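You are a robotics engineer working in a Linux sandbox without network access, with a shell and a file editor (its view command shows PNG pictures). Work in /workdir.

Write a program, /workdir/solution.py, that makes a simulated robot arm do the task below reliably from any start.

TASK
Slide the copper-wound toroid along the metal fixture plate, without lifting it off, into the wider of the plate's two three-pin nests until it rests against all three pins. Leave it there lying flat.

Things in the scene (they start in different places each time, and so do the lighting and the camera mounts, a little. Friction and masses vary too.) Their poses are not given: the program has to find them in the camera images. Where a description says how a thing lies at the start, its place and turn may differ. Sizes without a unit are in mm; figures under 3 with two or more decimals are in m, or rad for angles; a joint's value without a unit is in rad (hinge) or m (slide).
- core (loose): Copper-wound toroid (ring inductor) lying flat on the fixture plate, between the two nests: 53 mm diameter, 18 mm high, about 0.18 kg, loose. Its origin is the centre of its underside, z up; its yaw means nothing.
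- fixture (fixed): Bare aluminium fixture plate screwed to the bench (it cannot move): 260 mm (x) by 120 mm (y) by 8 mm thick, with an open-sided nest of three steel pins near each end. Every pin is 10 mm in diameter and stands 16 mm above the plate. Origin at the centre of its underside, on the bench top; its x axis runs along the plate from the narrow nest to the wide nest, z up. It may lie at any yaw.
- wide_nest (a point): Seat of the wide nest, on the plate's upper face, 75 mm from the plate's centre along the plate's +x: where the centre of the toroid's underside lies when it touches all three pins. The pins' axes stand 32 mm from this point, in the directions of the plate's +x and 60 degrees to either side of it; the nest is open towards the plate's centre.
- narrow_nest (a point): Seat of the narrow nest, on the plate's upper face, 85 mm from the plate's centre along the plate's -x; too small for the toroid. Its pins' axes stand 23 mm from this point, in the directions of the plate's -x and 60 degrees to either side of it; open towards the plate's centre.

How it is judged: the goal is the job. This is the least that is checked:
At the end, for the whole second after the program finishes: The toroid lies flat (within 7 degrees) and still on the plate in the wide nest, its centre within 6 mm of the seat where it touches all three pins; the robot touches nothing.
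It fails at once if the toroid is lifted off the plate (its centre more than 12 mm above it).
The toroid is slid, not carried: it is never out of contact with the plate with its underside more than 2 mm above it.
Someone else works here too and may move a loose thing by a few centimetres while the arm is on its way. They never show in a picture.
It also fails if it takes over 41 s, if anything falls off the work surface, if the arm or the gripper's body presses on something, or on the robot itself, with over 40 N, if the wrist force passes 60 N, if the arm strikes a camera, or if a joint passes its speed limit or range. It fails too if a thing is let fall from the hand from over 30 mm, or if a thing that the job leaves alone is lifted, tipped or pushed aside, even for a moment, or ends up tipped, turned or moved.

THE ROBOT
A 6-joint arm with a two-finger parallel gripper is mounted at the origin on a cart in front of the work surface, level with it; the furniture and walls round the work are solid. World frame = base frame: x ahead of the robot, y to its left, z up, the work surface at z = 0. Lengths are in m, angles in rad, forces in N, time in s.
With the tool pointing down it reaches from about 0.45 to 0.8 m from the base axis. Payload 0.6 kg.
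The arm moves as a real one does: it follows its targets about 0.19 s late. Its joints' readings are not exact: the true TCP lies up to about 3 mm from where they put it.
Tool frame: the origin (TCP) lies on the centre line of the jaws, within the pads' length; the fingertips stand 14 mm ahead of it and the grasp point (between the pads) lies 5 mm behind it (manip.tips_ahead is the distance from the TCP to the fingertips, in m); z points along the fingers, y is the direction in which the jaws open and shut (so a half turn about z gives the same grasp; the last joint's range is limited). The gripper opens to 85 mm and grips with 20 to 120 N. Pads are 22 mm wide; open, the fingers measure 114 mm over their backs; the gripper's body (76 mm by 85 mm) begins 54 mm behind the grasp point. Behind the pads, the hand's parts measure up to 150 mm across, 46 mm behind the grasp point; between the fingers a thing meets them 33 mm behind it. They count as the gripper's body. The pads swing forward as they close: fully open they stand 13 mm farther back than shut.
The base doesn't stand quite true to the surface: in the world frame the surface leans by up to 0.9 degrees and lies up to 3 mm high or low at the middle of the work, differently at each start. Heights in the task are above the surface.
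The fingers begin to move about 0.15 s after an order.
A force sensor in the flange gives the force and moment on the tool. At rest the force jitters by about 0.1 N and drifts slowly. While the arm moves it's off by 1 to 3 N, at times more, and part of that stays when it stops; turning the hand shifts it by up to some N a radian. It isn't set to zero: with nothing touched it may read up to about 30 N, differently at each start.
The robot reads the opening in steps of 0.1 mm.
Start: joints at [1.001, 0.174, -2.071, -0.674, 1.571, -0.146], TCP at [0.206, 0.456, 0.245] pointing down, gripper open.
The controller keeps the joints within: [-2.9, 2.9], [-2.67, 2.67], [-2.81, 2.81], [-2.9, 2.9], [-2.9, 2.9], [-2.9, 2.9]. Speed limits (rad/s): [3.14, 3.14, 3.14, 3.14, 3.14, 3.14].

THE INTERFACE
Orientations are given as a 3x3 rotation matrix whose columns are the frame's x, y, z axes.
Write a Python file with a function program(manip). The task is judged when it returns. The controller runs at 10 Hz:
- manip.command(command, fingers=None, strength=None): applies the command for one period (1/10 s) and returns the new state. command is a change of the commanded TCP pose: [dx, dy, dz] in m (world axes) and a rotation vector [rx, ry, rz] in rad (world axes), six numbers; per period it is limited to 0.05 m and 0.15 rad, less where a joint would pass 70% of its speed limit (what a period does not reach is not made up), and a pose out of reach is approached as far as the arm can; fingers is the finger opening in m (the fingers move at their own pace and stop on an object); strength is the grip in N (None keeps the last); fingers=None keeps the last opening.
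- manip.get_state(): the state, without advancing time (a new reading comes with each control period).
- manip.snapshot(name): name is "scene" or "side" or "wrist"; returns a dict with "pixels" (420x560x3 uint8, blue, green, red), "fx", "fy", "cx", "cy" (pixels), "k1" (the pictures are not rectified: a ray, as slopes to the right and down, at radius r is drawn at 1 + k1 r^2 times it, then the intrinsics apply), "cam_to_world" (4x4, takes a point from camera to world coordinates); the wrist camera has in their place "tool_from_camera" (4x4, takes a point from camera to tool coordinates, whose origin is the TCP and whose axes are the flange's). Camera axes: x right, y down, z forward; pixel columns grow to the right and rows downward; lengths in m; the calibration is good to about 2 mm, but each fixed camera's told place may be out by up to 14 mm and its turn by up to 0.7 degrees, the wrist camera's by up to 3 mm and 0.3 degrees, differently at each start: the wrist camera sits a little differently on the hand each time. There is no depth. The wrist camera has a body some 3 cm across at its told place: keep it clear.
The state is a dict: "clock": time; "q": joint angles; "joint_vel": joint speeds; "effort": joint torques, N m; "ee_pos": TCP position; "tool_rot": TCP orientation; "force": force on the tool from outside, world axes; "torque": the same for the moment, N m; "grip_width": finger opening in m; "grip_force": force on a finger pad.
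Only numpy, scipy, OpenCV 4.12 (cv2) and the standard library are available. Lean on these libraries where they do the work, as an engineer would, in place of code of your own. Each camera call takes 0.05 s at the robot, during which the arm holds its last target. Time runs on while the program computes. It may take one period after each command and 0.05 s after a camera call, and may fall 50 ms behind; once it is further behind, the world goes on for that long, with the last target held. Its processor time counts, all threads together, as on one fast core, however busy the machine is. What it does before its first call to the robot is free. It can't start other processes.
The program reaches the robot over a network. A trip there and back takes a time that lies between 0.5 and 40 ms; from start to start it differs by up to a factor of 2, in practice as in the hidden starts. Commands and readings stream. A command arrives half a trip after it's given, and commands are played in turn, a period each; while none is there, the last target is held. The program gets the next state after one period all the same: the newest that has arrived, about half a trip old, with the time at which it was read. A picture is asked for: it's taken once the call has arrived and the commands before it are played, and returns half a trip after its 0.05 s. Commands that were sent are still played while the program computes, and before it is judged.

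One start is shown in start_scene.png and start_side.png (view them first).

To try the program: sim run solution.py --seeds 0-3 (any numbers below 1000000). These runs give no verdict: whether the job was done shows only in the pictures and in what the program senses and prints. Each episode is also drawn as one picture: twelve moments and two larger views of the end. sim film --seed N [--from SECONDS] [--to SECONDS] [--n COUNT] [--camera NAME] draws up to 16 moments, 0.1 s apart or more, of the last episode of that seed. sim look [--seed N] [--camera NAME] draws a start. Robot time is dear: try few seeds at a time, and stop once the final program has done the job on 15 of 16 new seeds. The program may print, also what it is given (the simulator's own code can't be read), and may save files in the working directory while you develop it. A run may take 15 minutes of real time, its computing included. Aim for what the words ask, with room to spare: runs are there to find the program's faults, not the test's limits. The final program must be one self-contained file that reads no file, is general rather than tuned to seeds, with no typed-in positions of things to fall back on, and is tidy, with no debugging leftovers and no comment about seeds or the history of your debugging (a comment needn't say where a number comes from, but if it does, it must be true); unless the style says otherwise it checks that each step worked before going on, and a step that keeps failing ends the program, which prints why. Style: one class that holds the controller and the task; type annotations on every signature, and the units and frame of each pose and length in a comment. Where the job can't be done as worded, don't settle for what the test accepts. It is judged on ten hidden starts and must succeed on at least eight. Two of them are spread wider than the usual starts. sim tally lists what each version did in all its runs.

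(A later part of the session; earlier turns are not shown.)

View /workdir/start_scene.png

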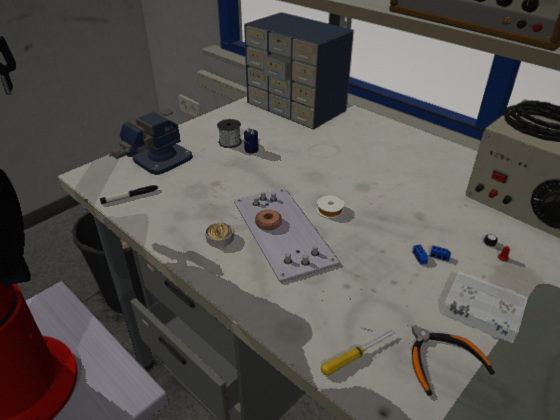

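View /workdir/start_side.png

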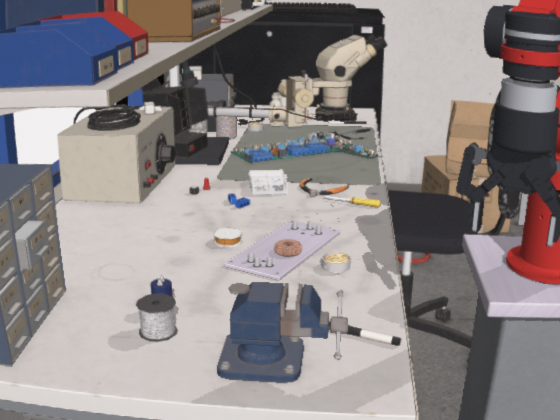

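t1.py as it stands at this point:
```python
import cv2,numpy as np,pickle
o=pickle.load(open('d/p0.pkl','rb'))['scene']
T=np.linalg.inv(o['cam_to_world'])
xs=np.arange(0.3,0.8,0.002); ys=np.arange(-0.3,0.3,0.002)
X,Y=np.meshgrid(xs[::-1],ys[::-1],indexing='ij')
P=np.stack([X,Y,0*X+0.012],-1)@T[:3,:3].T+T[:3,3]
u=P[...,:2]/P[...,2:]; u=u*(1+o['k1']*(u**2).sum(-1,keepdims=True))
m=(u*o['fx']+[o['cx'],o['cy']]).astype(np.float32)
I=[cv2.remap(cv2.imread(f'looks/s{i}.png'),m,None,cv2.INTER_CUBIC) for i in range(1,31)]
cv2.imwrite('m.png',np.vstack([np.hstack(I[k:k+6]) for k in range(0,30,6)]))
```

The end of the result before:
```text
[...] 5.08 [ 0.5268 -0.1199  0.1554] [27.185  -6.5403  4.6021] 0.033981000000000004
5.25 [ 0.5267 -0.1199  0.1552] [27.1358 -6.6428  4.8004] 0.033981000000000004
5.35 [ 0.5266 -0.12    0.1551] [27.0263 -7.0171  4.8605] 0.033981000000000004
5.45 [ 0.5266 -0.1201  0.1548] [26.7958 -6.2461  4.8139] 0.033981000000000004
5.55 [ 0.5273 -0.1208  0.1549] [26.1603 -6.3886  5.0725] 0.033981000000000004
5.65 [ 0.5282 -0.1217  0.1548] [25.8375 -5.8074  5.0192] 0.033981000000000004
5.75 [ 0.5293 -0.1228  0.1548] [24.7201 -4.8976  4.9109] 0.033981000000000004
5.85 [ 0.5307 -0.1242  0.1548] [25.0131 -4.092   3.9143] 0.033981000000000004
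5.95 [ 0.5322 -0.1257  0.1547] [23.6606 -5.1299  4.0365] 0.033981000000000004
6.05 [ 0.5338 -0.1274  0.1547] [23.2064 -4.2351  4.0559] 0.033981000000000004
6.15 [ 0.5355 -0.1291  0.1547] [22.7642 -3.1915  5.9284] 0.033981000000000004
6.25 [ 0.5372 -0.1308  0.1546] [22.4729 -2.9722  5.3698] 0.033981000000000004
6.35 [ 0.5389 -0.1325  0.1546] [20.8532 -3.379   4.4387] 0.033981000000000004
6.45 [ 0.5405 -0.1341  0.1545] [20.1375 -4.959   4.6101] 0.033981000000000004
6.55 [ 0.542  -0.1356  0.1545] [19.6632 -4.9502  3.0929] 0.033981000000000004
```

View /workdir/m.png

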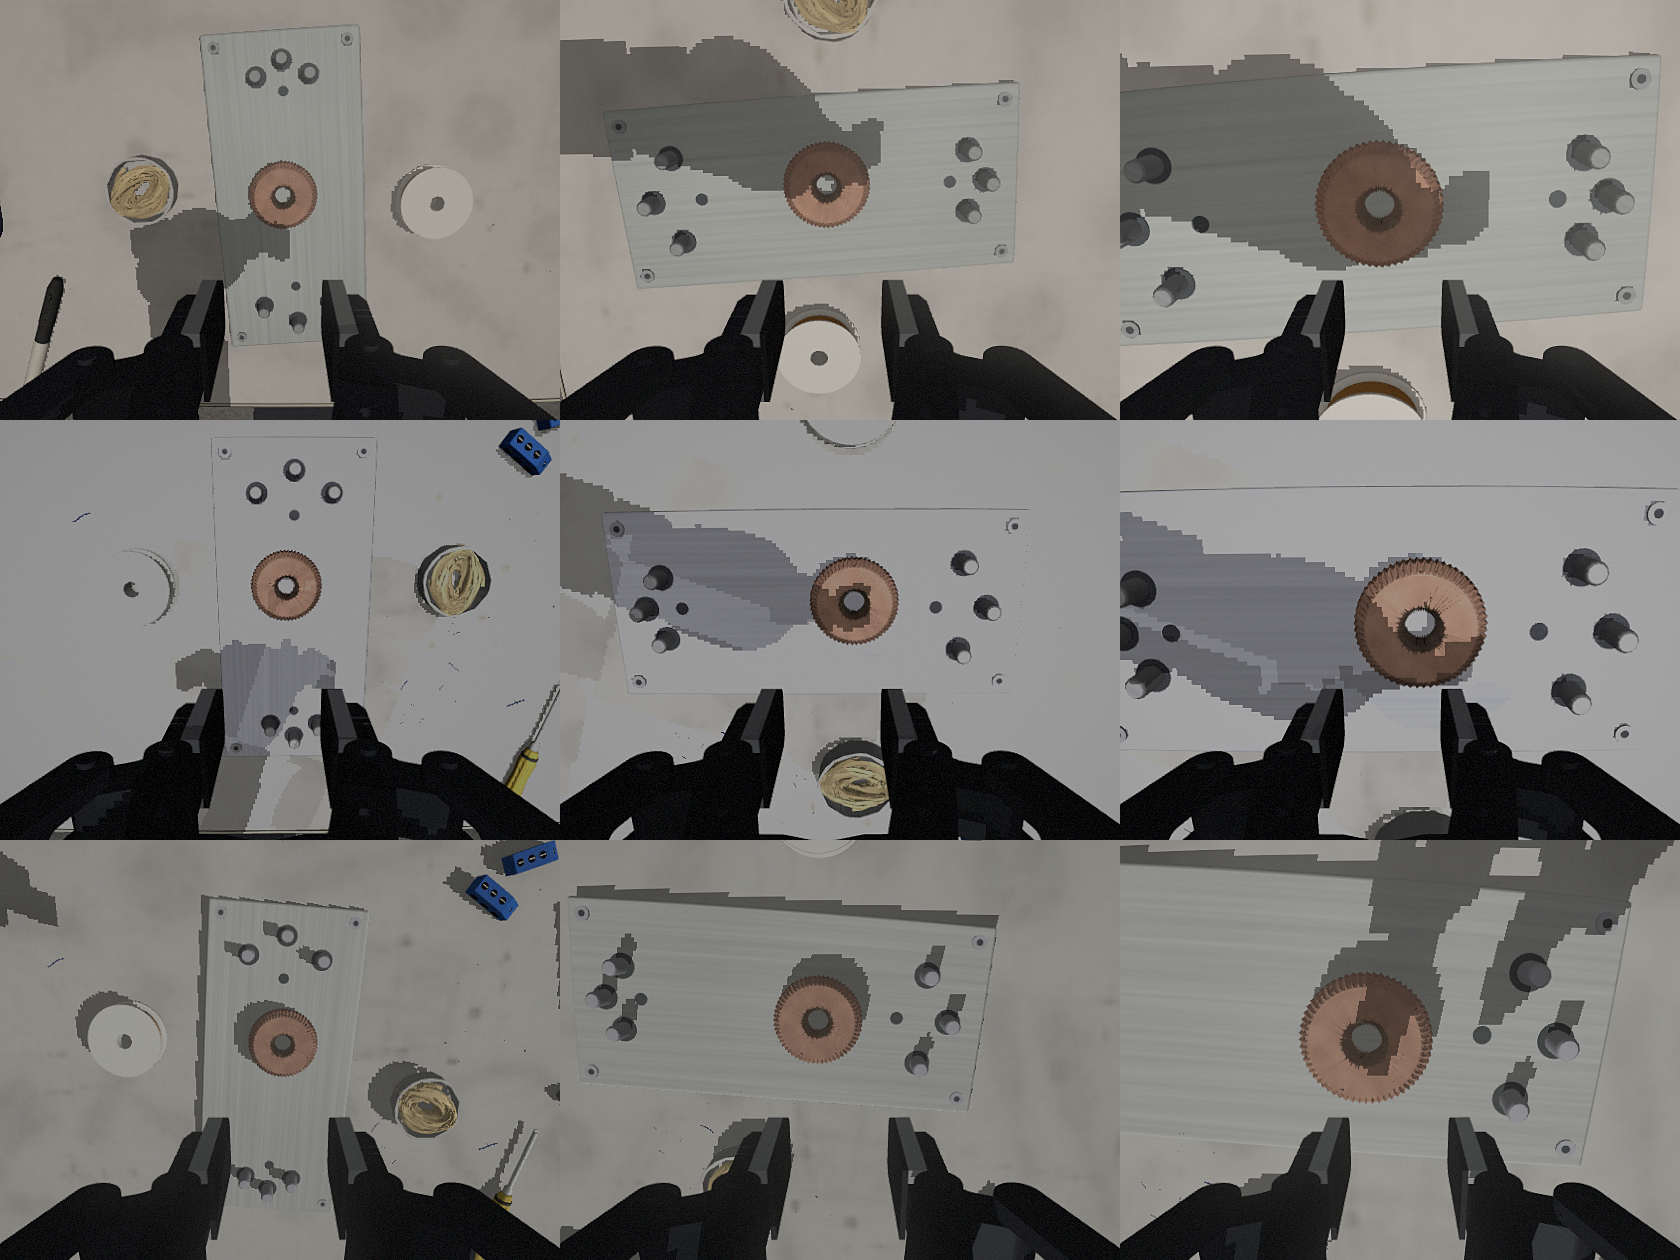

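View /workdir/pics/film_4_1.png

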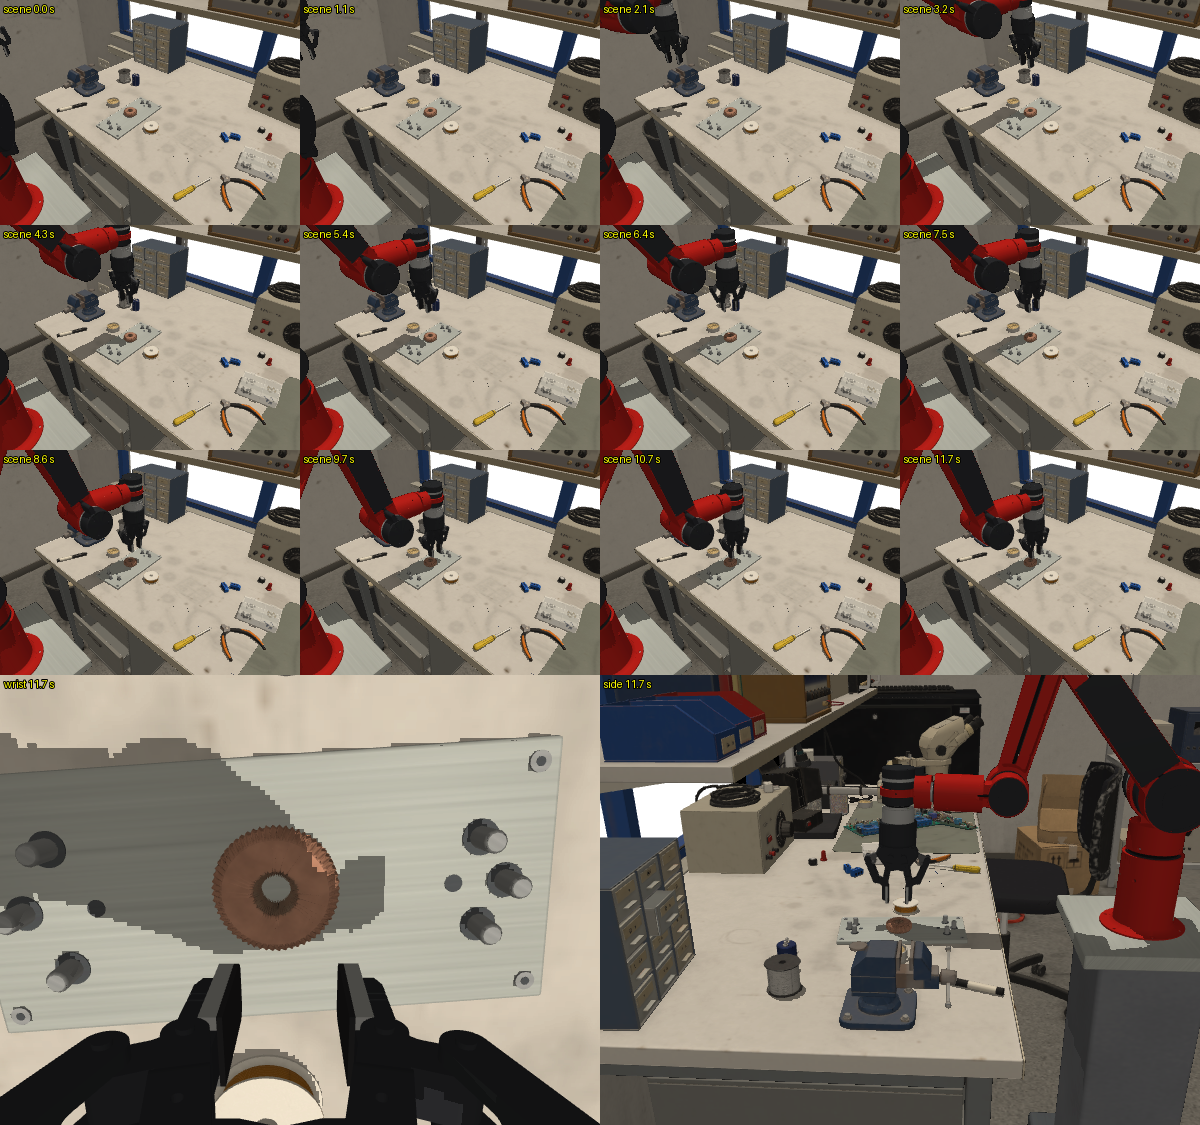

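```bash
cd /workdir; cat > t4.py <<'E'
import cv2,numpy as np,pickle,glob
out=[]
for f in sorted(glob.glob('d/q_*.pkl')):
    fx,sh,log=pickle.load(open(f,'rb'))
    out.append(cv2.resize(sh[4][0]['pixels'][100:330,180:560],None,fx=2.4,fy=2.4,interpolation=cv2.INTER_CUBIC))
fx,sh,log=pickle.load(open('d/q_512_72.pkl','rb'))
o,s=sh[2]; W=np.eye(4);W[:3,:3]=s['tool_rot'];W[:3,3]=s['ee_pos']; T=np.linalg.inv(W@o['tool_from_camera'])
X,Y=np.meshgrid(0.365+np.arange(912)/3000,0.165-np.arange(552)/3000)
P=np.stack([X,Y,0*X+0.008],-1)@T[:3,:3].T+T[:3,3]
u=P[...,:2]/P[...,2:]; u=u*(1+o['k1']*(u**2).sum(-1,keepdims=True))
m=(u*o['fx']+[o['cx'],o['cy']]).astype(np.float32)
out.append(cv2.remap(o['pixels'],m,None,cv2.INTER_CUBIC))
cv2.imwrite('m.png',np.vstack([np.hstack(out[:2]),np.hstack(out[2:])]))
E
python3 t4.py
```

View /workdir/m.png

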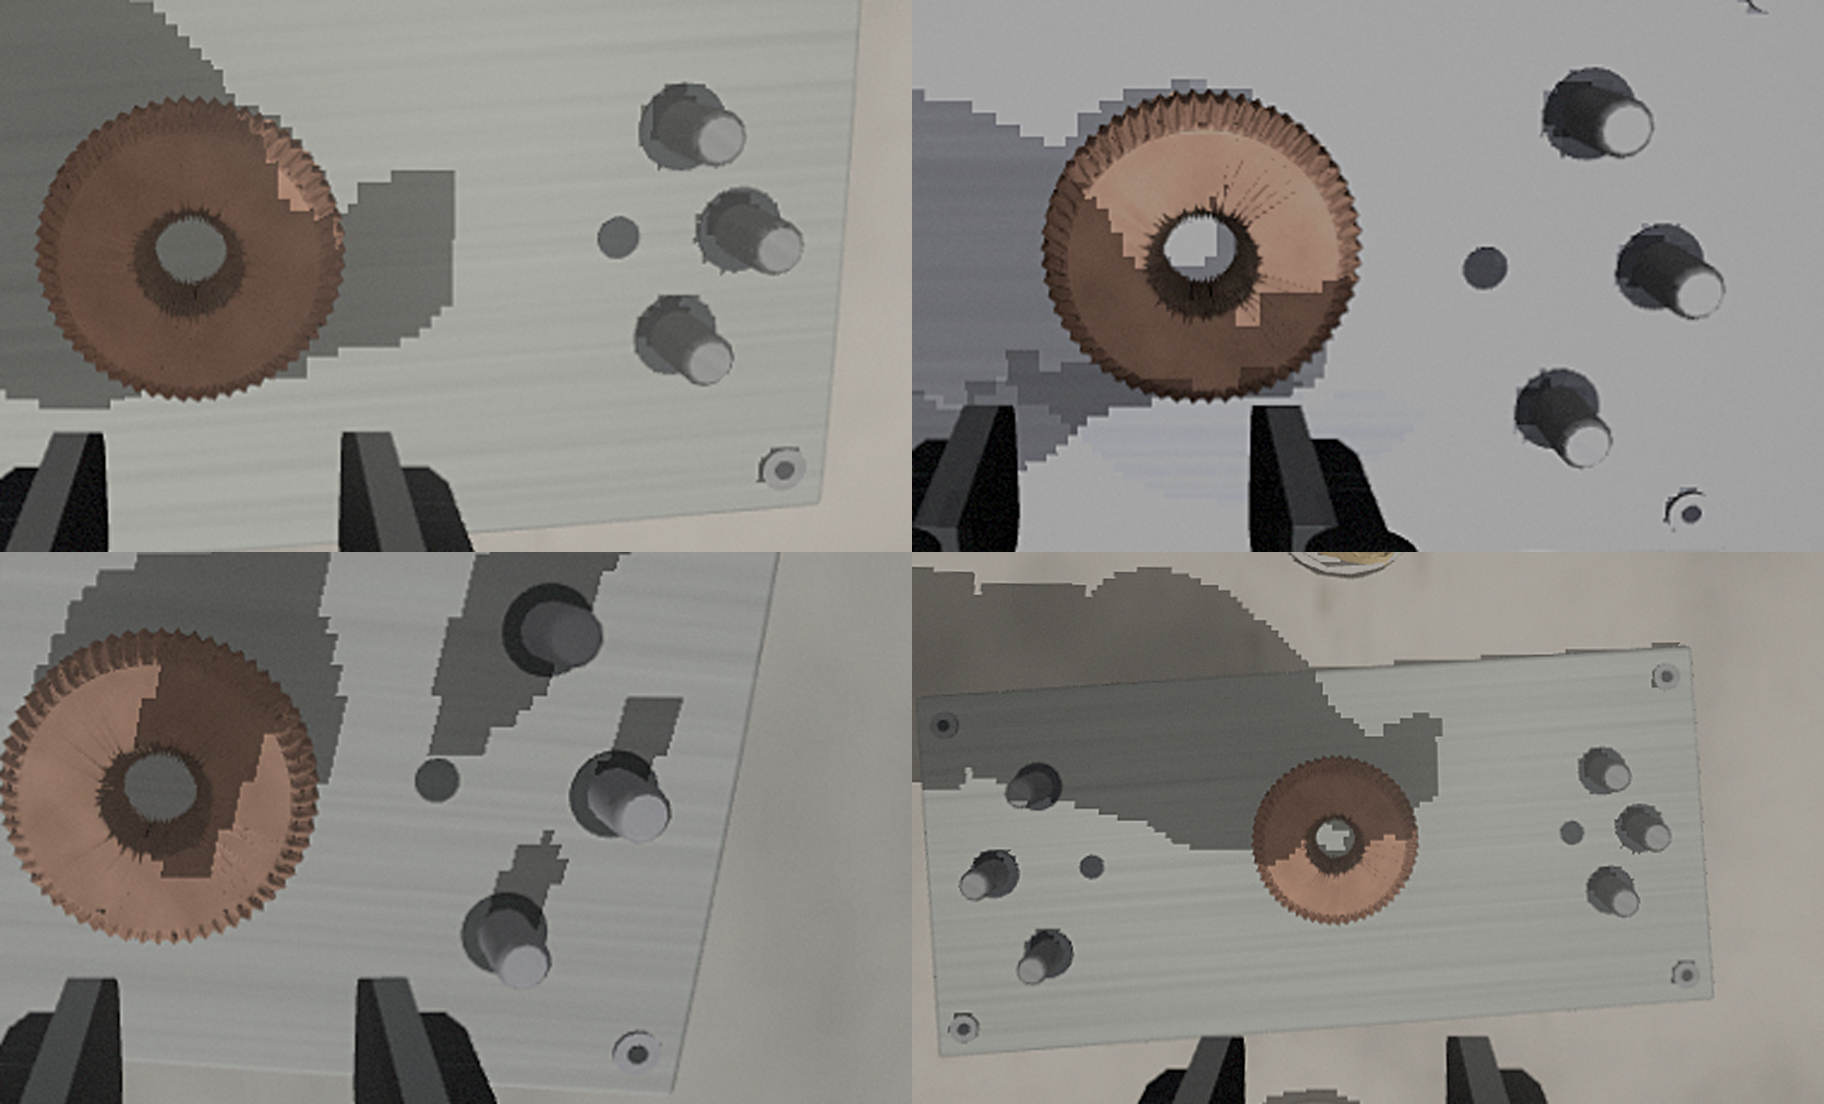

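```bash
cd /workdir; cat > solution.py <<'E'
"""Slide the toroid along the fixture plate into the wide three-pin nest.

The scene camera finds the toroid roughly; the wrist camera then locates plate and toroid.
The half-open fingers touch down behind the toroid and push it like a V-block, first onto the
plate's axis and then, feeling for the pins, into the nest. A toroid that has no room behind it
is first gripped lightly and drawn along the plate into the open.

Units are m, rad, N and s throughout. Frames:
  world: the robot's base frame, z up.
  plate: origin at the centre of the plate's upper face, x towards the wide nest, z up.
  hand:  origin at the TCP, x along the tool's x (the pushing direction), z up.
A yaw is the angle of a frame's x axis about the vertical.
"""
from typing import Any, Optional

import cv2
import numpy as np
from scipy.optimize import least_squares
from scipy.spatial.transform import Rotation

Array = np.ndarray
View = dict[str, Any]  # a snapshot that has "cam_to_world"

# Fixture: lengths in m, points (x, y) in the plate frame.
PLATE_THICKNESS = 0.008
PLATE_HALF_WIDTH = 0.060
SEAT = np.array([0.075, 0.0])
NARROW_SEAT = np.array([-0.085, 0.0])
PIN_BEARINGS = np.array([[np.cos(a), np.sin(a)] for a in np.radians([-60.0, 0.0, 60.0])])
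PINS = np.vstack([SEAT + 0.032 * PIN_BEARINGS, NARROW_SEAT - 0.023 * PIN_BEARINGS])
PIN_RADIUS = 0.005
PIN_HEIGHT = 0.016
# Dark discs on the plate, (x, y, radius): a collar round each pin and a dot at each seat.
MARKS = np.vstack([np.c_[PINS, np.full(6, 0.008)], [*SEAT, 0.004], [*NARROW_SEAT, 0.004]])

# Toroid: lengths in m.
CORE_RADIUS = 0.0265
CORE_HEIGHT = 0.018
CORE_WAIST = (0.005, 0.013)  # heights above the plate between which it is widest

# Hand: lengths in m.
PAD_WIDTH = 0.022
FINGER_THICKNESS = 0.0145
PUSH_GAP = 0.036  # opening with which the fingers cradle the toroid from behind
GRIP_GAP = 0.068  # opening with which they straddle it
GRIP_SWING = 0.004  # the pads advance this far when closing from GRIP_GAP onto the toroid
# Distance from the TCP to the centre of a cradled toroid, along the hand's x.
CRADLE = PAD_WIDTH / 2 + float(np.sqrt(CORE_RADIUS**2 - (PUSH_GAP / 2) ** 2))
WRIST_RANGE = 2.8  # rad, usable part of the last joint's range

# Motion: lengths in m.
PERIOD = 0.1  # s
SURVEY_HEIGHT = 0.24  # TCP above the work surface
HOVER_HEIGHT = 0.040  # fingertips above the plate, clear of pins and toroid
SKIM_HEIGHT = 0.004  # fingertips above the plate while sliding
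RUN_UP = 0.007  # gap between fingers and toroid at touch-down
FINGER_CLEARANCE = 0.004  # least planned gap between fingers and pins
MAX_SKEW = np.radians(28.0)  # largest angle between the hand's x and a push
SEAT_TOLERANCE = 0.0025

TOUCH_FORCE = 3.5  # N, fingertips meet the plate
SEAT_FORCE = 7.0  # N, toroid rests against the pins
BLOCKED_FORCE = 12.0  # N, something is in the way
MAX_STROKES = 5
LAST_STROKE_START = 29.0  # s, leaves time to finish a stroke and withdraw


class ToroidSlider:
    """The arm's controller, the vision and the task."""

    def __init__(self, manip: Any) -> None:
        self.manip = manip
        self.state: dict[str, Any] = manip.get_state()
        self.target = np.zeros(3)  # commanded TCP position, world, m
        self.target_rot = np.eye(3)  # commanded tool orientation, world
        self.yaw = 0.0  # commanded hand yaw, world, rad, not wrapped
        self.force_zero = np.zeros(3)  # force reading with nothing touched, world, N
        self.plate = np.zeros(4)  # plate frame in the world: x, y, z in m, yaw in rad
        self.core = np.zeros(2)  # toroid's centre (x, y), plate frame, m
        self.adopt_pose()

    # ---------------------------------------------------------------- geometry

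    @staticmethod
    def turned(points: Array, angle: float) -> Array:
        """Planar points (..., 2) turned about the origin by angle (rad)."""
        c, s = np.cos(angle), np.sin(angle)
        return np.asarray(points) @ np.array([[c, s], [-s, c]])

    @staticmethod
    def wrapped(angle: float) -> float:
        """The same angle (rad) within a half turn of zero."""
        return (angle + np.pi) % (2 * np.pi) - np.pi

    @staticmethod
    def circle(count: int) -> Array:
        """Evenly spread planar unit vectors, (count, 2)."""
        angles = np.linspace(0.0, 2 * np.pi, count, endpoint=False)
        return np.c_[np.cos(angles), np.sin(angles)]

    def to_world(self, points: Array) -> Array:
        """Plate-frame points (..., 2) as world (x, y), m."""
        return self.plate[:2] + self.turned(points, self.plate[3])

    def to_plate(self, points: Array) -> Array:
        """World points (..., 2) as plate-frame (x, y), m."""
        return self.turned(points - self.plate[:2], -self.plate[3])

    # -------------------------------------------------------------- controller

    def adopt_pose(self) -> None:
        """Take the measured pose as the commanded one; for an arm at rest in free air."""
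        self.target = np.array(self.state["ee_pos"])
        self.target_rot = np.array(self.state["tool_rot"])
        by_joints = self.state["q"][0] - self.state["q"][5]
        by_tool = np.arctan2(self.target_rot[1, 0], self.target_rot[0, 0])
        self.yaw = by_joints + self.wrapped(by_tool - by_joints)

    def step(self, position: Array, yaw: Optional[float] = None, gap: Optional[float] = None) -> None:
        """For one period, command a TCP position (world, m), hand yaw (world, rad), opening (m)."""
        self.yaw = self.yaw if yaw is None else yaw
        c, s = np.cos(self.yaw), np.sin(self.yaw)
        rot = np.array([[c, s, 0.0], [s, -c, 0.0], [0.0, 0.0, -1.0]])
        turn = Rotation.from_matrix(rot @ self.target_rot.T).as_rotvec()
        self.state = self.manip.command(np.r_[position - self.target, turn], fingers=gap, strength=20.0)
        self.target, self.target_rot = np.array(position), rot

    def settle(self) -> None:
        """Hold the target until arm and fingers have come to rest."""
        for count in range(12):
            before = self.state
            self.step(self.target)
            moved = np.linalg.norm(self.state["ee_pos"] - before["ee_pos"])
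            turned = np.abs(self.state["q"] - before["q"]).max()
            fingers = abs(self.state["grip_width"] - before["grip_width"])
            if count >= 2 and moved < 0.0002 and turned < 0.001 and fingers < 0.0003:
                return

    def tare(self) -> None:
        """Zero the force reading; for an arm at rest."""
        readings = []
        for _ in range(2):
            self.step(self.target)
            readings.append(self.state["force"])
        self.force_zero = np.mean(readings, axis=0)

    def force(self) -> Array:
        """Force on the hand since the last tare, world, N."""
        return self.state["force"] - self.force_zero

    def move(self, goal: Array, speed: float, yaw: Optional[float] = None, gap: Optional[float] = None,
             guarded: bool = False) -> bool:
        """Move the TCP smoothly to goal (world, m) at a mean speed (m/s), and settle.

        yaw (world, rad) and gap (m) are the hand's new yaw and opening. A guarded move gives way
        and returns False if it is blocked.
        """
        start, start_yaw = self.target, self.yaw
        turn = 0.0 if yaw is None else yaw - start_yaw
        duration = max(np.linalg.norm(goal - start) / speed, abs(turn) / 0.9, 0.4)
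        for phase in np.linspace(0.0, 1.0, int(np.ceil(duration / PERIOD)) + 1)[1:]:
            share = phase**2 * (3 - 2 * phase)
            self.step(start + share * (goal - start), start_yaw + share * turn, gap)
            if guarded and np.linalg.norm(self.force()) > BLOCKED_FORCE:
                back = (start - goal) / np.linalg.norm(start - goal)
                self.step(self.state["ee_pos"] + 0.003 * back)
                self.settle()
                return False
        self.settle()
        return True

    def creep(self, direction: Array, reach: float, speed: float, limit: float) -> bool:
        """Advance along a unit direction (world) by up to reach (m) at speed (m/s).

        Returns True as soon as a force of limit (N) opposes the motion.
        """
        for _ in range(int(np.ceil(reach / (speed * PERIOD)))):
            self.step(self.target + direction * speed * PERIOD)
            if -self.force() @ direction > limit:
                return True
        return False

    def reachable_yaw(self, heading: float, places: Array) -> Optional[float]:
        """World hand yaw (rad) for a plate-frame heading (rad), or None if the last joint lacks
        the range at any of the TCP's places (n, 2; plate frame, m)."""
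        here, there = self.state["ee_pos"], self.to_world(places)
        base = self.state["q"][0] + np.arctan2(there[:, 1], there[:, 0]) - np.arctan2(here[1], here[0])
        yaw = base[0] + self.wrapped(self.plate[3] + heading - base[0])
        return float(yaw) if np.abs(yaw - base).max() < WRIST_RANGE else None

    # ------------------------------------------------------------------ vision

    def wrist_view(self) -> View:
        """A wrist picture with the camera's world pose; for an arm at rest."""
        view = dict(self.manip.snapshot("wrist"))
        self.state = self.manip.get_state()
        tool = np.eye(4)
        tool[:3, :3], tool[:3, 3] = self.state["tool_rot"], self.state["ee_pos"]
        view["cam_to_world"] = tool @ view["tool_from_camera"]
        return view

    @staticmethod
    def sample(view: View, image: Array, points: Array, height: float) -> Array:
        """Values of a float image at world points (rows, columns, 2) on the plane z = height (m).

        Points outside the picture give NaN.
        """
        pose = view["cam_to_world"]
        world = np.dstack([points, np.full(points.shape[:2], height)])
        local = (world - pose[:3, 3]) @ pose[:3, :3]
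        slopes = local[..., :2] / local[..., 2:]
        slopes *= 1 + view["k1"] * np.minimum((slopes**2).sum(axis=-1, keepdims=True), 1.0)
        pixels = slopes * [view["fx"], view["fy"]] + [view["cx"], view["cy"]]
        return cv2.remap(image, pixels.astype(np.float32), None, cv2.INTER_LINEAR, borderValue=np.nan)

    @staticmethod
    def along_rays(view: View, points: Array, height: float, new_height: float) -> Array:
        """Where the camera's rays through world points (..., 2) at height meet new_height; m."""
        eye = view["cam_to_world"][:3, 3]
        return eye[:2] + (points - eye[:2]) * (eye[2] - new_height) / (eye[2] - height)

    @staticmethod
    def grid(centre: Array, half_size: float, pitch: float) -> Array:
        """Square grid of points (n, n, 2) round centre, columns along x and rows along y; m."""
        count = round(half_size / pitch)
        offsets = np.arange(-count, count + 1) * pitch
        return centre + np.dstack(np.meshgrid(offsets, offsets))

    @staticmethod
    def copper(view: View) -> Array:
        """Image that is 1 where the white-balanced picture has the colour of copper, else 0."""
        pixels = cv2.GaussianBlur(view["pixels"], (3, 3), 0).astype(np.float32)
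        sparse = pixels[::4, ::4].reshape(-1, 3)
        brightness = sparse.sum(axis=1)
        grey = np.median(sparse[brightness >= np.median(brightness)], axis=0)
        hue, saturation, value = cv2.split(cv2.cvtColor(pixels / grey, cv2.COLOR_BGR2HSV))
        return ((hue > 4) & (hue < 30) & (saturation > 0.22) & (value > 0.15)).astype(np.float32)

    def spot_core(self, view: View, copper: Array, near: Array, reach: float, plate_z: float) -> Optional[Array]:
        """Rough centre (world x, y; m) of the toroid within reach (m) of near (world, m), if seen.

        plate_z is the world height (m) of the plate's upper face.
        """
        pitch = 0.002  # m
        points = self.grid(near, reach, pitch)
        plan = np.nan_to_num(self.sample(view, copper, points, plate_z + CORE_HEIGHT / 2))
        radius = np.linalg.norm(self.grid(np.zeros(2), 1.6 * CORE_RADIUS, pitch), axis=-1) / CORE_RADIUS
        ring, surround = (radius > 0.4) & (radius < 1.0), (radius > 1.1) & (radius < 1.6)
        kernel = ring / ring.sum() - surround / surround.sum()
        score = cv2.filter2D(plan, -1, kernel, borderType=cv2.BORDER_CONSTANT)
        best = np.unravel_index(score.argmax(), score.shape)
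        return points[best] if score[best] > 0.5 else None

    def fit_core(self, view: View, copper: Array, rough: Array) -> Optional[Array]:
        """Centre (world x, y; m) of the toroid from its outline round rough (world, m), if it fits."""
        middle = self.plate[2] + CORE_HEIGHT / 2
        radii = np.arange(0.7, 1.4, 0.01) * CORE_RADIUS
        spokes = self.circle(120)
        profile = self.sample(view, copper, rough + spokes[:, None] * radii[:, None], middle)
        crossed = (profile[:, 0] > 0.5) & (profile[:, -1] < 0.5) & np.isfinite(profile).all(axis=1)
        if crossed.sum() < 50:
            return None
        edge = radii[0] + (profile[crossed].sum(axis=1) - 0.5) * (radii[1] - radii[0])
        outline = rough + spokes[crossed] * edge[:, None]
        levels = np.array([self.along_rays(view, outline, middle, self.plate[2] + z) for z in CORE_WAIST])

        def misfit(circle: Array) -> Array:
            """Distances (m) of the outline from a toroid of centre and radius (x, y, r; world, m)."""
            return np.linalg.norm(levels - circle[:2], axis=-1).min(axis=0) - circle[2]

        fit = least_squares(misfit, [*rough, CORE_RADIUS], loss="cauchy", f_scale=0.0005, gtol=1e-12)
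        good = (np.abs(fit.fun) < 0.001).sum() >= 45 and abs(fit.x[2] - CORE_RADIUS) < 0.003
        return fit.x[:2] if good else None

    @staticmethod
    def log_grey(view: View) -> Array:
        """Log brightness, in which an edge has the same contrast in light and in shadow."""
        grey = cv2.cvtColor(view["pixels"], cv2.COLOR_BGR2GRAY).astype(np.float32)
        return np.log(cv2.GaussianBlur(grey, (0, 0), 0.7) + 8.0)

    def spot_plate(self, view: View, core: Array) -> Array:
        """Rough plate pose (world x, y, z in m, yaw in rad) with the toroid at core (world, m)."""
        pitch, reach = 0.0015, 60  # m; the plate's centre is sought this many cells round the toroid
        points = self.grid(core, 0.21, pitch)
        plan = self.sample(view, self.log_grey(view), points, PLATE_THICKNESS)
        size = plan.shape[::-1]

        def shifted(offset: Array) -> Array:
            """The plan as seen offset (world x, y; m) away from each cell."""
            return cv2.warpAffine(plan, np.c_[np.eye(2), -offset / pitch], size, borderValue=np.nan)

        darkness = {}
        for radius in set(MARKS[:, 2]):
            steps = [shifted(u * (radius + pitch)) - shifted(u * (radius - pitch)) for u in self.circle(16)]
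            darkness[radius] = cv2.GaussianBlur(np.nan_to_num(np.clip(steps, -0.4, 0.4)).mean(axis=0), (0, 0), 1.0)

        first, span = plan.shape[0] // 2 - reach, 2 * reach + 1
        best_score, best = -np.inf, np.zeros(4)
        for yaw in np.radians(np.arange(-180.0, 180.0, 1.0)):
            corners = first + np.rint(self.turned(MARKS[:, :2], yaw) / pitch).astype(int)
            score = sum(darkness[radius][row:row + span, column:column + span]
                        for (column, row), radius in zip(corners, MARKS[:, 2]))
            row, column = np.unravel_index(score.argmax(), score.shape)
            if score[row, column] > best_score:
                best_score = score[row, column]
                best = np.r_[points[first + row, first + column], PLATE_THICKNESS, yaw]
        return best

    def fit_plate(self, view: View, guess: Array, least_marks: int) -> Optional[Array]:
        """Refine a plate pose (world x, y, z in m, yaw in rad) on the rims of the plate's marks.

        Returns None unless least_marks of them are found.
        """
        image, spokes = self.log_grey(view), self.circle(32)
        mark = np.repeat(np.arange(len(MARKS)), len(spokes))
        outward, radius = np.tile(spokes, (len(MARKS), 1)), MARKS[mark, 2]
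        pose = guess
        for reach in (0.0035, 0.002, 0.0012):  # m searched to either side of each rim
            offsets = np.linspace(-reach, reach, 21)
            centres = pose[:2] + self.turned(MARKS[mark, :2], pose[3])
            rims = centres + outward * radius[:, None]
            probes = rims[:, None] + outward[:, None] * offsets[:, None]
            half_step = 0.0006 * outward[:, None]
            contrast = np.nan_to_num(self.sample(view, image, probes + half_step, pose[2])
                                     - self.sample(view, image, probes - half_step, pose[2]))
            peak = contrast.argmax(axis=1)
            seen = (contrast.max(axis=1) > 0.12) & (peak > 0) & (peak < len(offsets) - 1)
            for height in np.linspace(0.0, PIN_HEIGHT, 5):
                ray = self.along_rays(view, rims, pose[2], pose[2] + height)
                behind_pin = np.linalg.norm(ray - centres, axis=1) < PIN_RADIUS + 0.0015
                seen &= ~(behind_pin & (mark < len(PINS)))
            edges, edge_z = probes[seen, peak[seen]], pose[2]

            def misfit(trial: Array) -> Array:
                """Distances (m) of the edges from the rims at a trial pose, and a weak pull to guess."""
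                on_plate = self.turned(self.along_rays(view, edges, edge_z, trial[2]) - trial[:2], -trial[3])
                gaps = np.linalg.norm(on_plate - MARKS[mark[seen], :2], axis=1) - radius[seen]
                return np.r_[gaps, (trial - guess) * [0.02, 0.02, 0.1, 0.02]]

            fit = least_squares(misfit, pose, loss="soft_l1", f_scale=0.0003, x_scale=[1, 1, 3, 10], gtol=1e-12)
            pose = fit.x
        hits = np.bincount(mark[seen][np.abs(fit.fun[:-4]) < 0.0007], minlength=len(MARKS))
        return pose if (hits >= 10).sum() >= least_marks else None

    def observe(self, view: View, least_marks: int = 2) -> bool:
        """Update plate and toroid from a wrist view; False if either is not found."""
        plate = self.fit_plate(view, self.plate, least_marks)
        if plate is None:
            return False
        self.plate = plate
        copper = self.copper(view)
        rough = self.spot_core(view, copper, self.plate[:2], 0.15, self.plate[2])
        centre = None if rough is None else self.fit_core(view, copper, rough)
        if centre is None:
            return False
        self.core = self.to_plate(centre)
        return True

    # ---------------------------------------------------------------- planning

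    def finger_room(self, places: Array, heading: float, gap: float) -> float:
        """Least distance (m) of the fingers from the pins and from what may stand beside the plate.

        places (n, 2; m) and heading (rad) are the hand's, in the plate frame; gap is its opening (m).
        """
        half = np.array([PAD_WIDTH, FINGER_THICKNESS]) / 2
        finger = np.array([0.0, gap / 2 + half[1]])
        pins = np.abs(self.turned(PINS - places[:, None], -heading))
        to_pins = np.linalg.norm(np.maximum(np.abs(pins - finger) - half, 0.0), axis=-1).min() - PIN_RADIUS
        sideways = np.abs(places[:, 1]).max() + (finger + half) @ np.abs([np.sin(heading), np.cos(heading)])
        return min(to_pins, PLATE_HALF_WIDTH + 0.012 - sideways)

    def gate(self) -> Array:
        """Point on the plate's axis (plate frame, m) from which the toroid enters the nest."""
        return SEAT - [np.clip(0.25 * (SEAT[0] - self.core[0]), 0.006, 0.022), 0.0]

    def plan_push(self) -> Optional[tuple[Array, float]]:
        """Touch-down place (plate frame, m) and hand yaw (world, rad) for a push, if there is room."""
        gate = self.gate()
        leg = gate - self.core
        course = np.arctan2(leg[1], leg[0]) if np.linalg.norm(leg) > 0.008 else 0.0
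        headings = np.radians(np.arange(-28.0, 29.0, 2.0))
        skews = np.maximum(np.abs(headings), np.abs(headings - course))
        for skew, heading in sorted(zip(skews, headings)):
            ahead = self.turned([1.0, 0.0], heading)
            path = np.vstack([self.core - RUN_UP * ahead, np.linspace(self.core, gate, 12), SEAT]) - CRADLE * ahead
            yaw = self.reachable_yaw(heading, path)
            if skew <= MAX_SKEW and yaw is not None and self.finger_room(path, heading, PUSH_GAP) > FINGER_CLEARANCE:
                return path[0], yaw
        return None

    def open_ground(self) -> Array:
        """Point on the plate's axis (plate frame, m) near the toroid, with room for a push."""
        return np.array([np.clip(self.core[0], NARROW_SEAT[0] + 0.065, SEAT[0] - 0.035), 0.0])

    def plan_drag(self) -> tuple[Array, float]:
        """Touch-down place (plate frame, m) and hand yaw (world, rad) for gripping the toroid."""
        path = np.linspace(self.core, self.open_ground(), 8)
        options = []
        for heading in np.radians(np.arange(-90.0, 91.0, 5.0)):
            yaw, room = self.reachable_yaw(heading, path), self.finger_room(path, heading, GRIP_GAP)
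            if yaw is not None and room > FINGER_CLEARANCE / 2:
                options.append((min(room, 2 * FINGER_CLEARANCE) - 0.002 * abs(heading), yaw))
        if not options:
            raise RuntimeError("there is no room for the fingers round the toroid")
        return self.core, max(options)[1]

    # -------------------------------------------------------------------- task

    def above(self, place: Array, height: float) -> Array:
        """TCP position (world, m) with the fingertips height (m) above place (plate frame, m)."""
        return np.r_[self.to_world(place), self.plate[2] + height + self.manip.tips_ahead]

    def survey(self) -> None:
        """Find the toroid in a fixed camera, then plate and toroid in the wrist camera from above."""
        for camera in ("scene", "side", "scene"):
            view = self.manip.snapshot(camera)
            ahead_of_robot = np.array([0.6, 0.0])  # middle of the arm's reach, world, m
            core = self.spot_core(view, self.copper(view), ahead_of_robot, 0.35, PLATE_THICKNESS)
            if core is not None:
                break
        else:
            raise RuntimeError("the fixed cameras do not show the toroid")
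        for turn in (0.0, np.pi / 2, -np.pi / 4):
            yaw = np.arctan2(core[1], core[0]) + turn
            self.move(np.r_[core + self.turned([0.015, 0.0], yaw), SURVEY_HEIGHT], 0.25, yaw, gap=0.085)
            self.adopt_pose()
            view = self.wrist_view()
            self.plate = self.spot_plate(view, core)
            if self.observe(view, least_marks=6):
                return
        raise RuntimeError("the wrist camera does not find the plate and the toroid")

    def look_from_above(self) -> None:
        """Update plate and toroid with the hand clear of both, rising if they are not in sight."""
        if self.observe(self.wrist_view()):
            return
        for height in (0.11, 0.19):
            self.move(self.above(self.core, height), 0.15)
            if self.observe(self.wrist_view()):
                return
        raise RuntimeError("the wrist camera has lost sight of the plate or the toroid")

    def line_up(self) -> bool:
        """Hover over the touch-down place, following the toroid if it moves; True for a push."""
        for count in range(5):
            push = self.plan_push()
            place, yaw = push or self.plan_drag()
            gap = PUSH_GAP if push else GRIP_GAP
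            goal = self.above(place, HOVER_HEIGHT)
            close = np.linalg.norm(goal[:2] - self.target[:2]) < 0.008 and abs(yaw - self.yaw) < 0.15
            there = count > 0 and close and abs(self.state["grip_width"] - gap) < 0.003
            self.move(goal, 0.15, yaw, gap)
            if there:
                return push is not None
            self.look_from_above()
        raise RuntimeError("the toroid does not stay in one place")

    def touch_down(self, height: float) -> bool:
        """Feel for the plate and stop with the fingertips height (m) above it.

        Returns False if they meet something else or nothing, or if the toroid has been moved.
        """
        expected = self.core
        plate_level = self.above(expected, 0.0)[2]  # TCP's world z with the tips on the plate, m
        self.tare()
        if not self.move(np.r_[self.target[:2], plate_level + 0.007], 0.035, guarded=True):
            return False
        if np.linalg.norm(self.force()) > 2 * TOUCH_FORCE:
            return False
        self.tare()
        if not self.creep(np.array([0.0, 0.0, -1.0]), 0.026, 0.010, TOUCH_FORCE):
            return False
        self.move(np.r_[self.target[:2], self.state["ee_pos"][2] + height], 0.03)
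        self.tare()
        return self.observe(self.wrist_view()) and np.linalg.norm(self.core - expected) < 0.004

    def slide_by(self, shift: Array, speed: float) -> bool:
        """Move the hand level by shift (plate frame, m) at speed (m/s); False if it is blocked."""
        return self.move(self.target + np.r_[self.turned(shift, self.plate[3]), 0.0], speed, guarded=True)

    def press_home(self, distance: float) -> bool:
        """Push the toroid its last distance (m) until the pins resist, yielding sideways to them."""
        inward = np.r_[self.turned([1.0, 0.0], self.plate[3]), 0.0]
        across = np.cross([0.0, 0.0, 1.0], inward)
        if not self.creep(inward, distance + 0.010, 0.010, 0.6 * SEAT_FORCE):
            return False
        for _ in range(10):
            force = self.force()
            error = (SEAT_FORCE + force @ inward) * inward + (force @ across) * across
            self.step(self.target + np.clip(0.00005 * error, -0.0005, 0.0005))
        return -self.force() @ inward > SEAT_FORCE / 2

    def push(self) -> bool:
        """Push the toroid through the gate into the nest; True if it was felt to meet the pins."""
        if not self.touch_down(SKIM_HEIGHT):
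            return False
        ahead = self.turned([1.0, 0.0], self.yaw - self.plate[3])
        gate = self.gate()
        seated = False
        if self.core[0] < gate[0]:
            leg = gate - self.core
            on_course = self.slide_by(RUN_UP * ahead, 0.02) and self.slide_by(leg, 0.04)
            if on_course and self.observe(self.wrist_view()) and np.linalg.norm(self.core - gate) < 0.008:
                mouth = np.array([max(self.core[0], SEAT[0] - 0.005), 0.0])
                if self.slide_by(mouth - self.core, 0.02):
                    seated = self.press_home(SEAT[0] - mouth[0])
        else:
            seated = self.press_home(RUN_UP + SEAT[0] - self.core[0])
        self.move(self.state["ee_pos"] - 0.005 * np.r_[self.turned(ahead, self.plate[3]), 0.0], 0.02)
        return seated

    def drag(self) -> None:
        """Grip the toroid lightly, draw it along the plate to open ground and let go."""
        if not self.touch_down(SKIM_HEIGHT + GRIP_SWING):
            return
        self.move(self.target, 0.02, gap=2 * CORE_RADIUS - 0.008)
        if abs(self.state["grip_width"] - 2 * CORE_RADIUS) < 0.004:
            self.step(self.target - [0.0, 0.0, 0.0005])
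            self.settle()
            self.tare()
            self.slide_by(self.open_ground() - self.core, 0.035)
        self.move(self.target, 0.02, gap=GRIP_GAP)

    def run(self) -> None:
        """Do the job; raises RuntimeError, with the hand clear of the work, if it cannot."""
        self.survey()
        for _ in range(MAX_STROKES):
            pressed = False
            if self.line_up():
                pressed = self.push()
            else:
                self.drag()
            self.move(np.r_[self.target[:2], self.above(self.core, HOVER_HEIGHT)[2]], 0.08)
            self.look_from_above()
            miss = np.linalg.norm(self.core - SEAT)
            if pressed and miss < SEAT_TOLERANCE:
                print(f"Done: the toroid rests in the wide nest, {1000 * miss:.1f} mm from the seat.")
                return
            if self.state["clock"] > LAST_STROKE_START:
                break
        raise RuntimeError(f"no tries or time left, with the toroid {1000 * miss:.1f} mm from the seat")


def program(manip: Any) -> None:
    """Slide the toroid into the wide nest, or print why that failed."""
    try:
        ToroidSlider(manip).run()
    except RuntimeError as reason:
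        print(f"Stopped: {reason}.")
E
cat > t5.py <<'E'
import cv2,numpy as np,pickle,glob,time
from solution import *
np.set_printoptions(precision=1,suppress=True,linewidth=200)
S=ToroidSlider.__new__(ToroidSlider); rows=[]
for f in sorted(glob.glob('d/q_*.pkl')):
    fx,sh,log=pickle.load(open(f,'rb')); r=[]
    for v in fx[::-1]:
        c=S.spot_core(v,S.copper(v),np.array([.6,0]),.35,.008); print(c if c is None else c*1e3)
    for i,(v,s) in enumerate(sh):
        W=np.eye(4);W[:3,:3]=s['tool_rot'];W[:3,3]=s['ee_pos']; v['cam_to_world']=W@v['tool_from_camera']
        t=time.time()
        if i==0: S.plate=S.spot_plate(v,c); print('rough',S.plate*1e3,time.time()-t)
        t=time.time(); ok=S.observe(v,6 if i==0 else 2); print(ok,S.plate*1e3,S.core*1e3,round(time.time()-t,3))
        if i in(0,2,4): r.append((S.copper(v)*255).astype(np.uint8))
    rows.append(np.hstack(r))
cv2.imwrite('m.png',np.vstack(rows))
o=pickle.load(open('d/p0.pkl','rb'))['scene']
for i in range(1,31):
    o['pixels']=cv2.imread(f'looks/s{i}.png'); print(S.spot_core(o,S.copper(o),np.array([.6,0]),.35,.008)*1e3,end='')
E
python3 t5.py
```

View /workdir/m.png

```text
[506.  72.]
[514.  72.]
rough [  500.5    69.      8.  -3071.8] 0.13610267639160156
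True [  501.1    69.1     9.9 -3075.2] [-6.8 -5.5] 0.047
True [  501.3    69.1     9.5 -3075.1] [-6.7 -5.5] 0.04
True [  499.8    65.7     8.9 -3071.3] [-6.6 -5.4] 0.046
True [  499.8    65.8     8.6 -3071.2] [-6.9 -5.5] 0.044
True [  499.9    65.8     8.4 -3070.6] [-7.  -5.4] 0.043
[ 550. -114.]
[534. -92.]
rough [ 523.5 -102.5    8.     0. ] 0.13297653198242188
True [ 522.5 -102.8    6.8    4.5] [23.6  6.2] 0.043
True [ 522.6 -102.8    6.6    4.8] [23.5  6.2] 0.036
True [ 517.  -102.8    6.9    4.5] [23.4  6.2] 0.044
True [ 517.3 -102.9    6.7    4.4] [23.4  6.3] 0.041
True [ 517.4 -102.9    6.6    4.5] [23.4  6.2] 0.035
[ 552. -152.]
[ 544. -124.]
rough [ 505.  -115.     8.   -87.3] 0.13279509544372559
True [ 506.3 -115.8   11.   -77.8] [26.8 -3.2] 0.047
True [ 506.7 -115.9   10.8  -77.7] [26.8 -3.1] 0.042
True [ 506.6 -116.2   11.1  -78.3] [26.6 -3. ] 0.046
True [ 506.8 -116.    10.8  -78.2] [26.7 -3. ] 0.048
True [ 506.9 -116.    11.   -77.1] [26.8 -2.9] 0.041
[514.  72.][546. -82.][ 540. -150.][502.  40.][528. -34.][524. -86.][456.  94.][454.   8.][536.  50.][490.  36.][558. -18.][522.  28.][528.  90.][460.  54.][558.  -8.][528. -44.][574. -46.][544.  94.][568. -38.][ 548. -104.][530.  -8.][538.  36.][532.  40.][538. -92.][ 468. -104.][526.  40.][566. -36.][562.  36.][498. -26.][552. 108.]
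```

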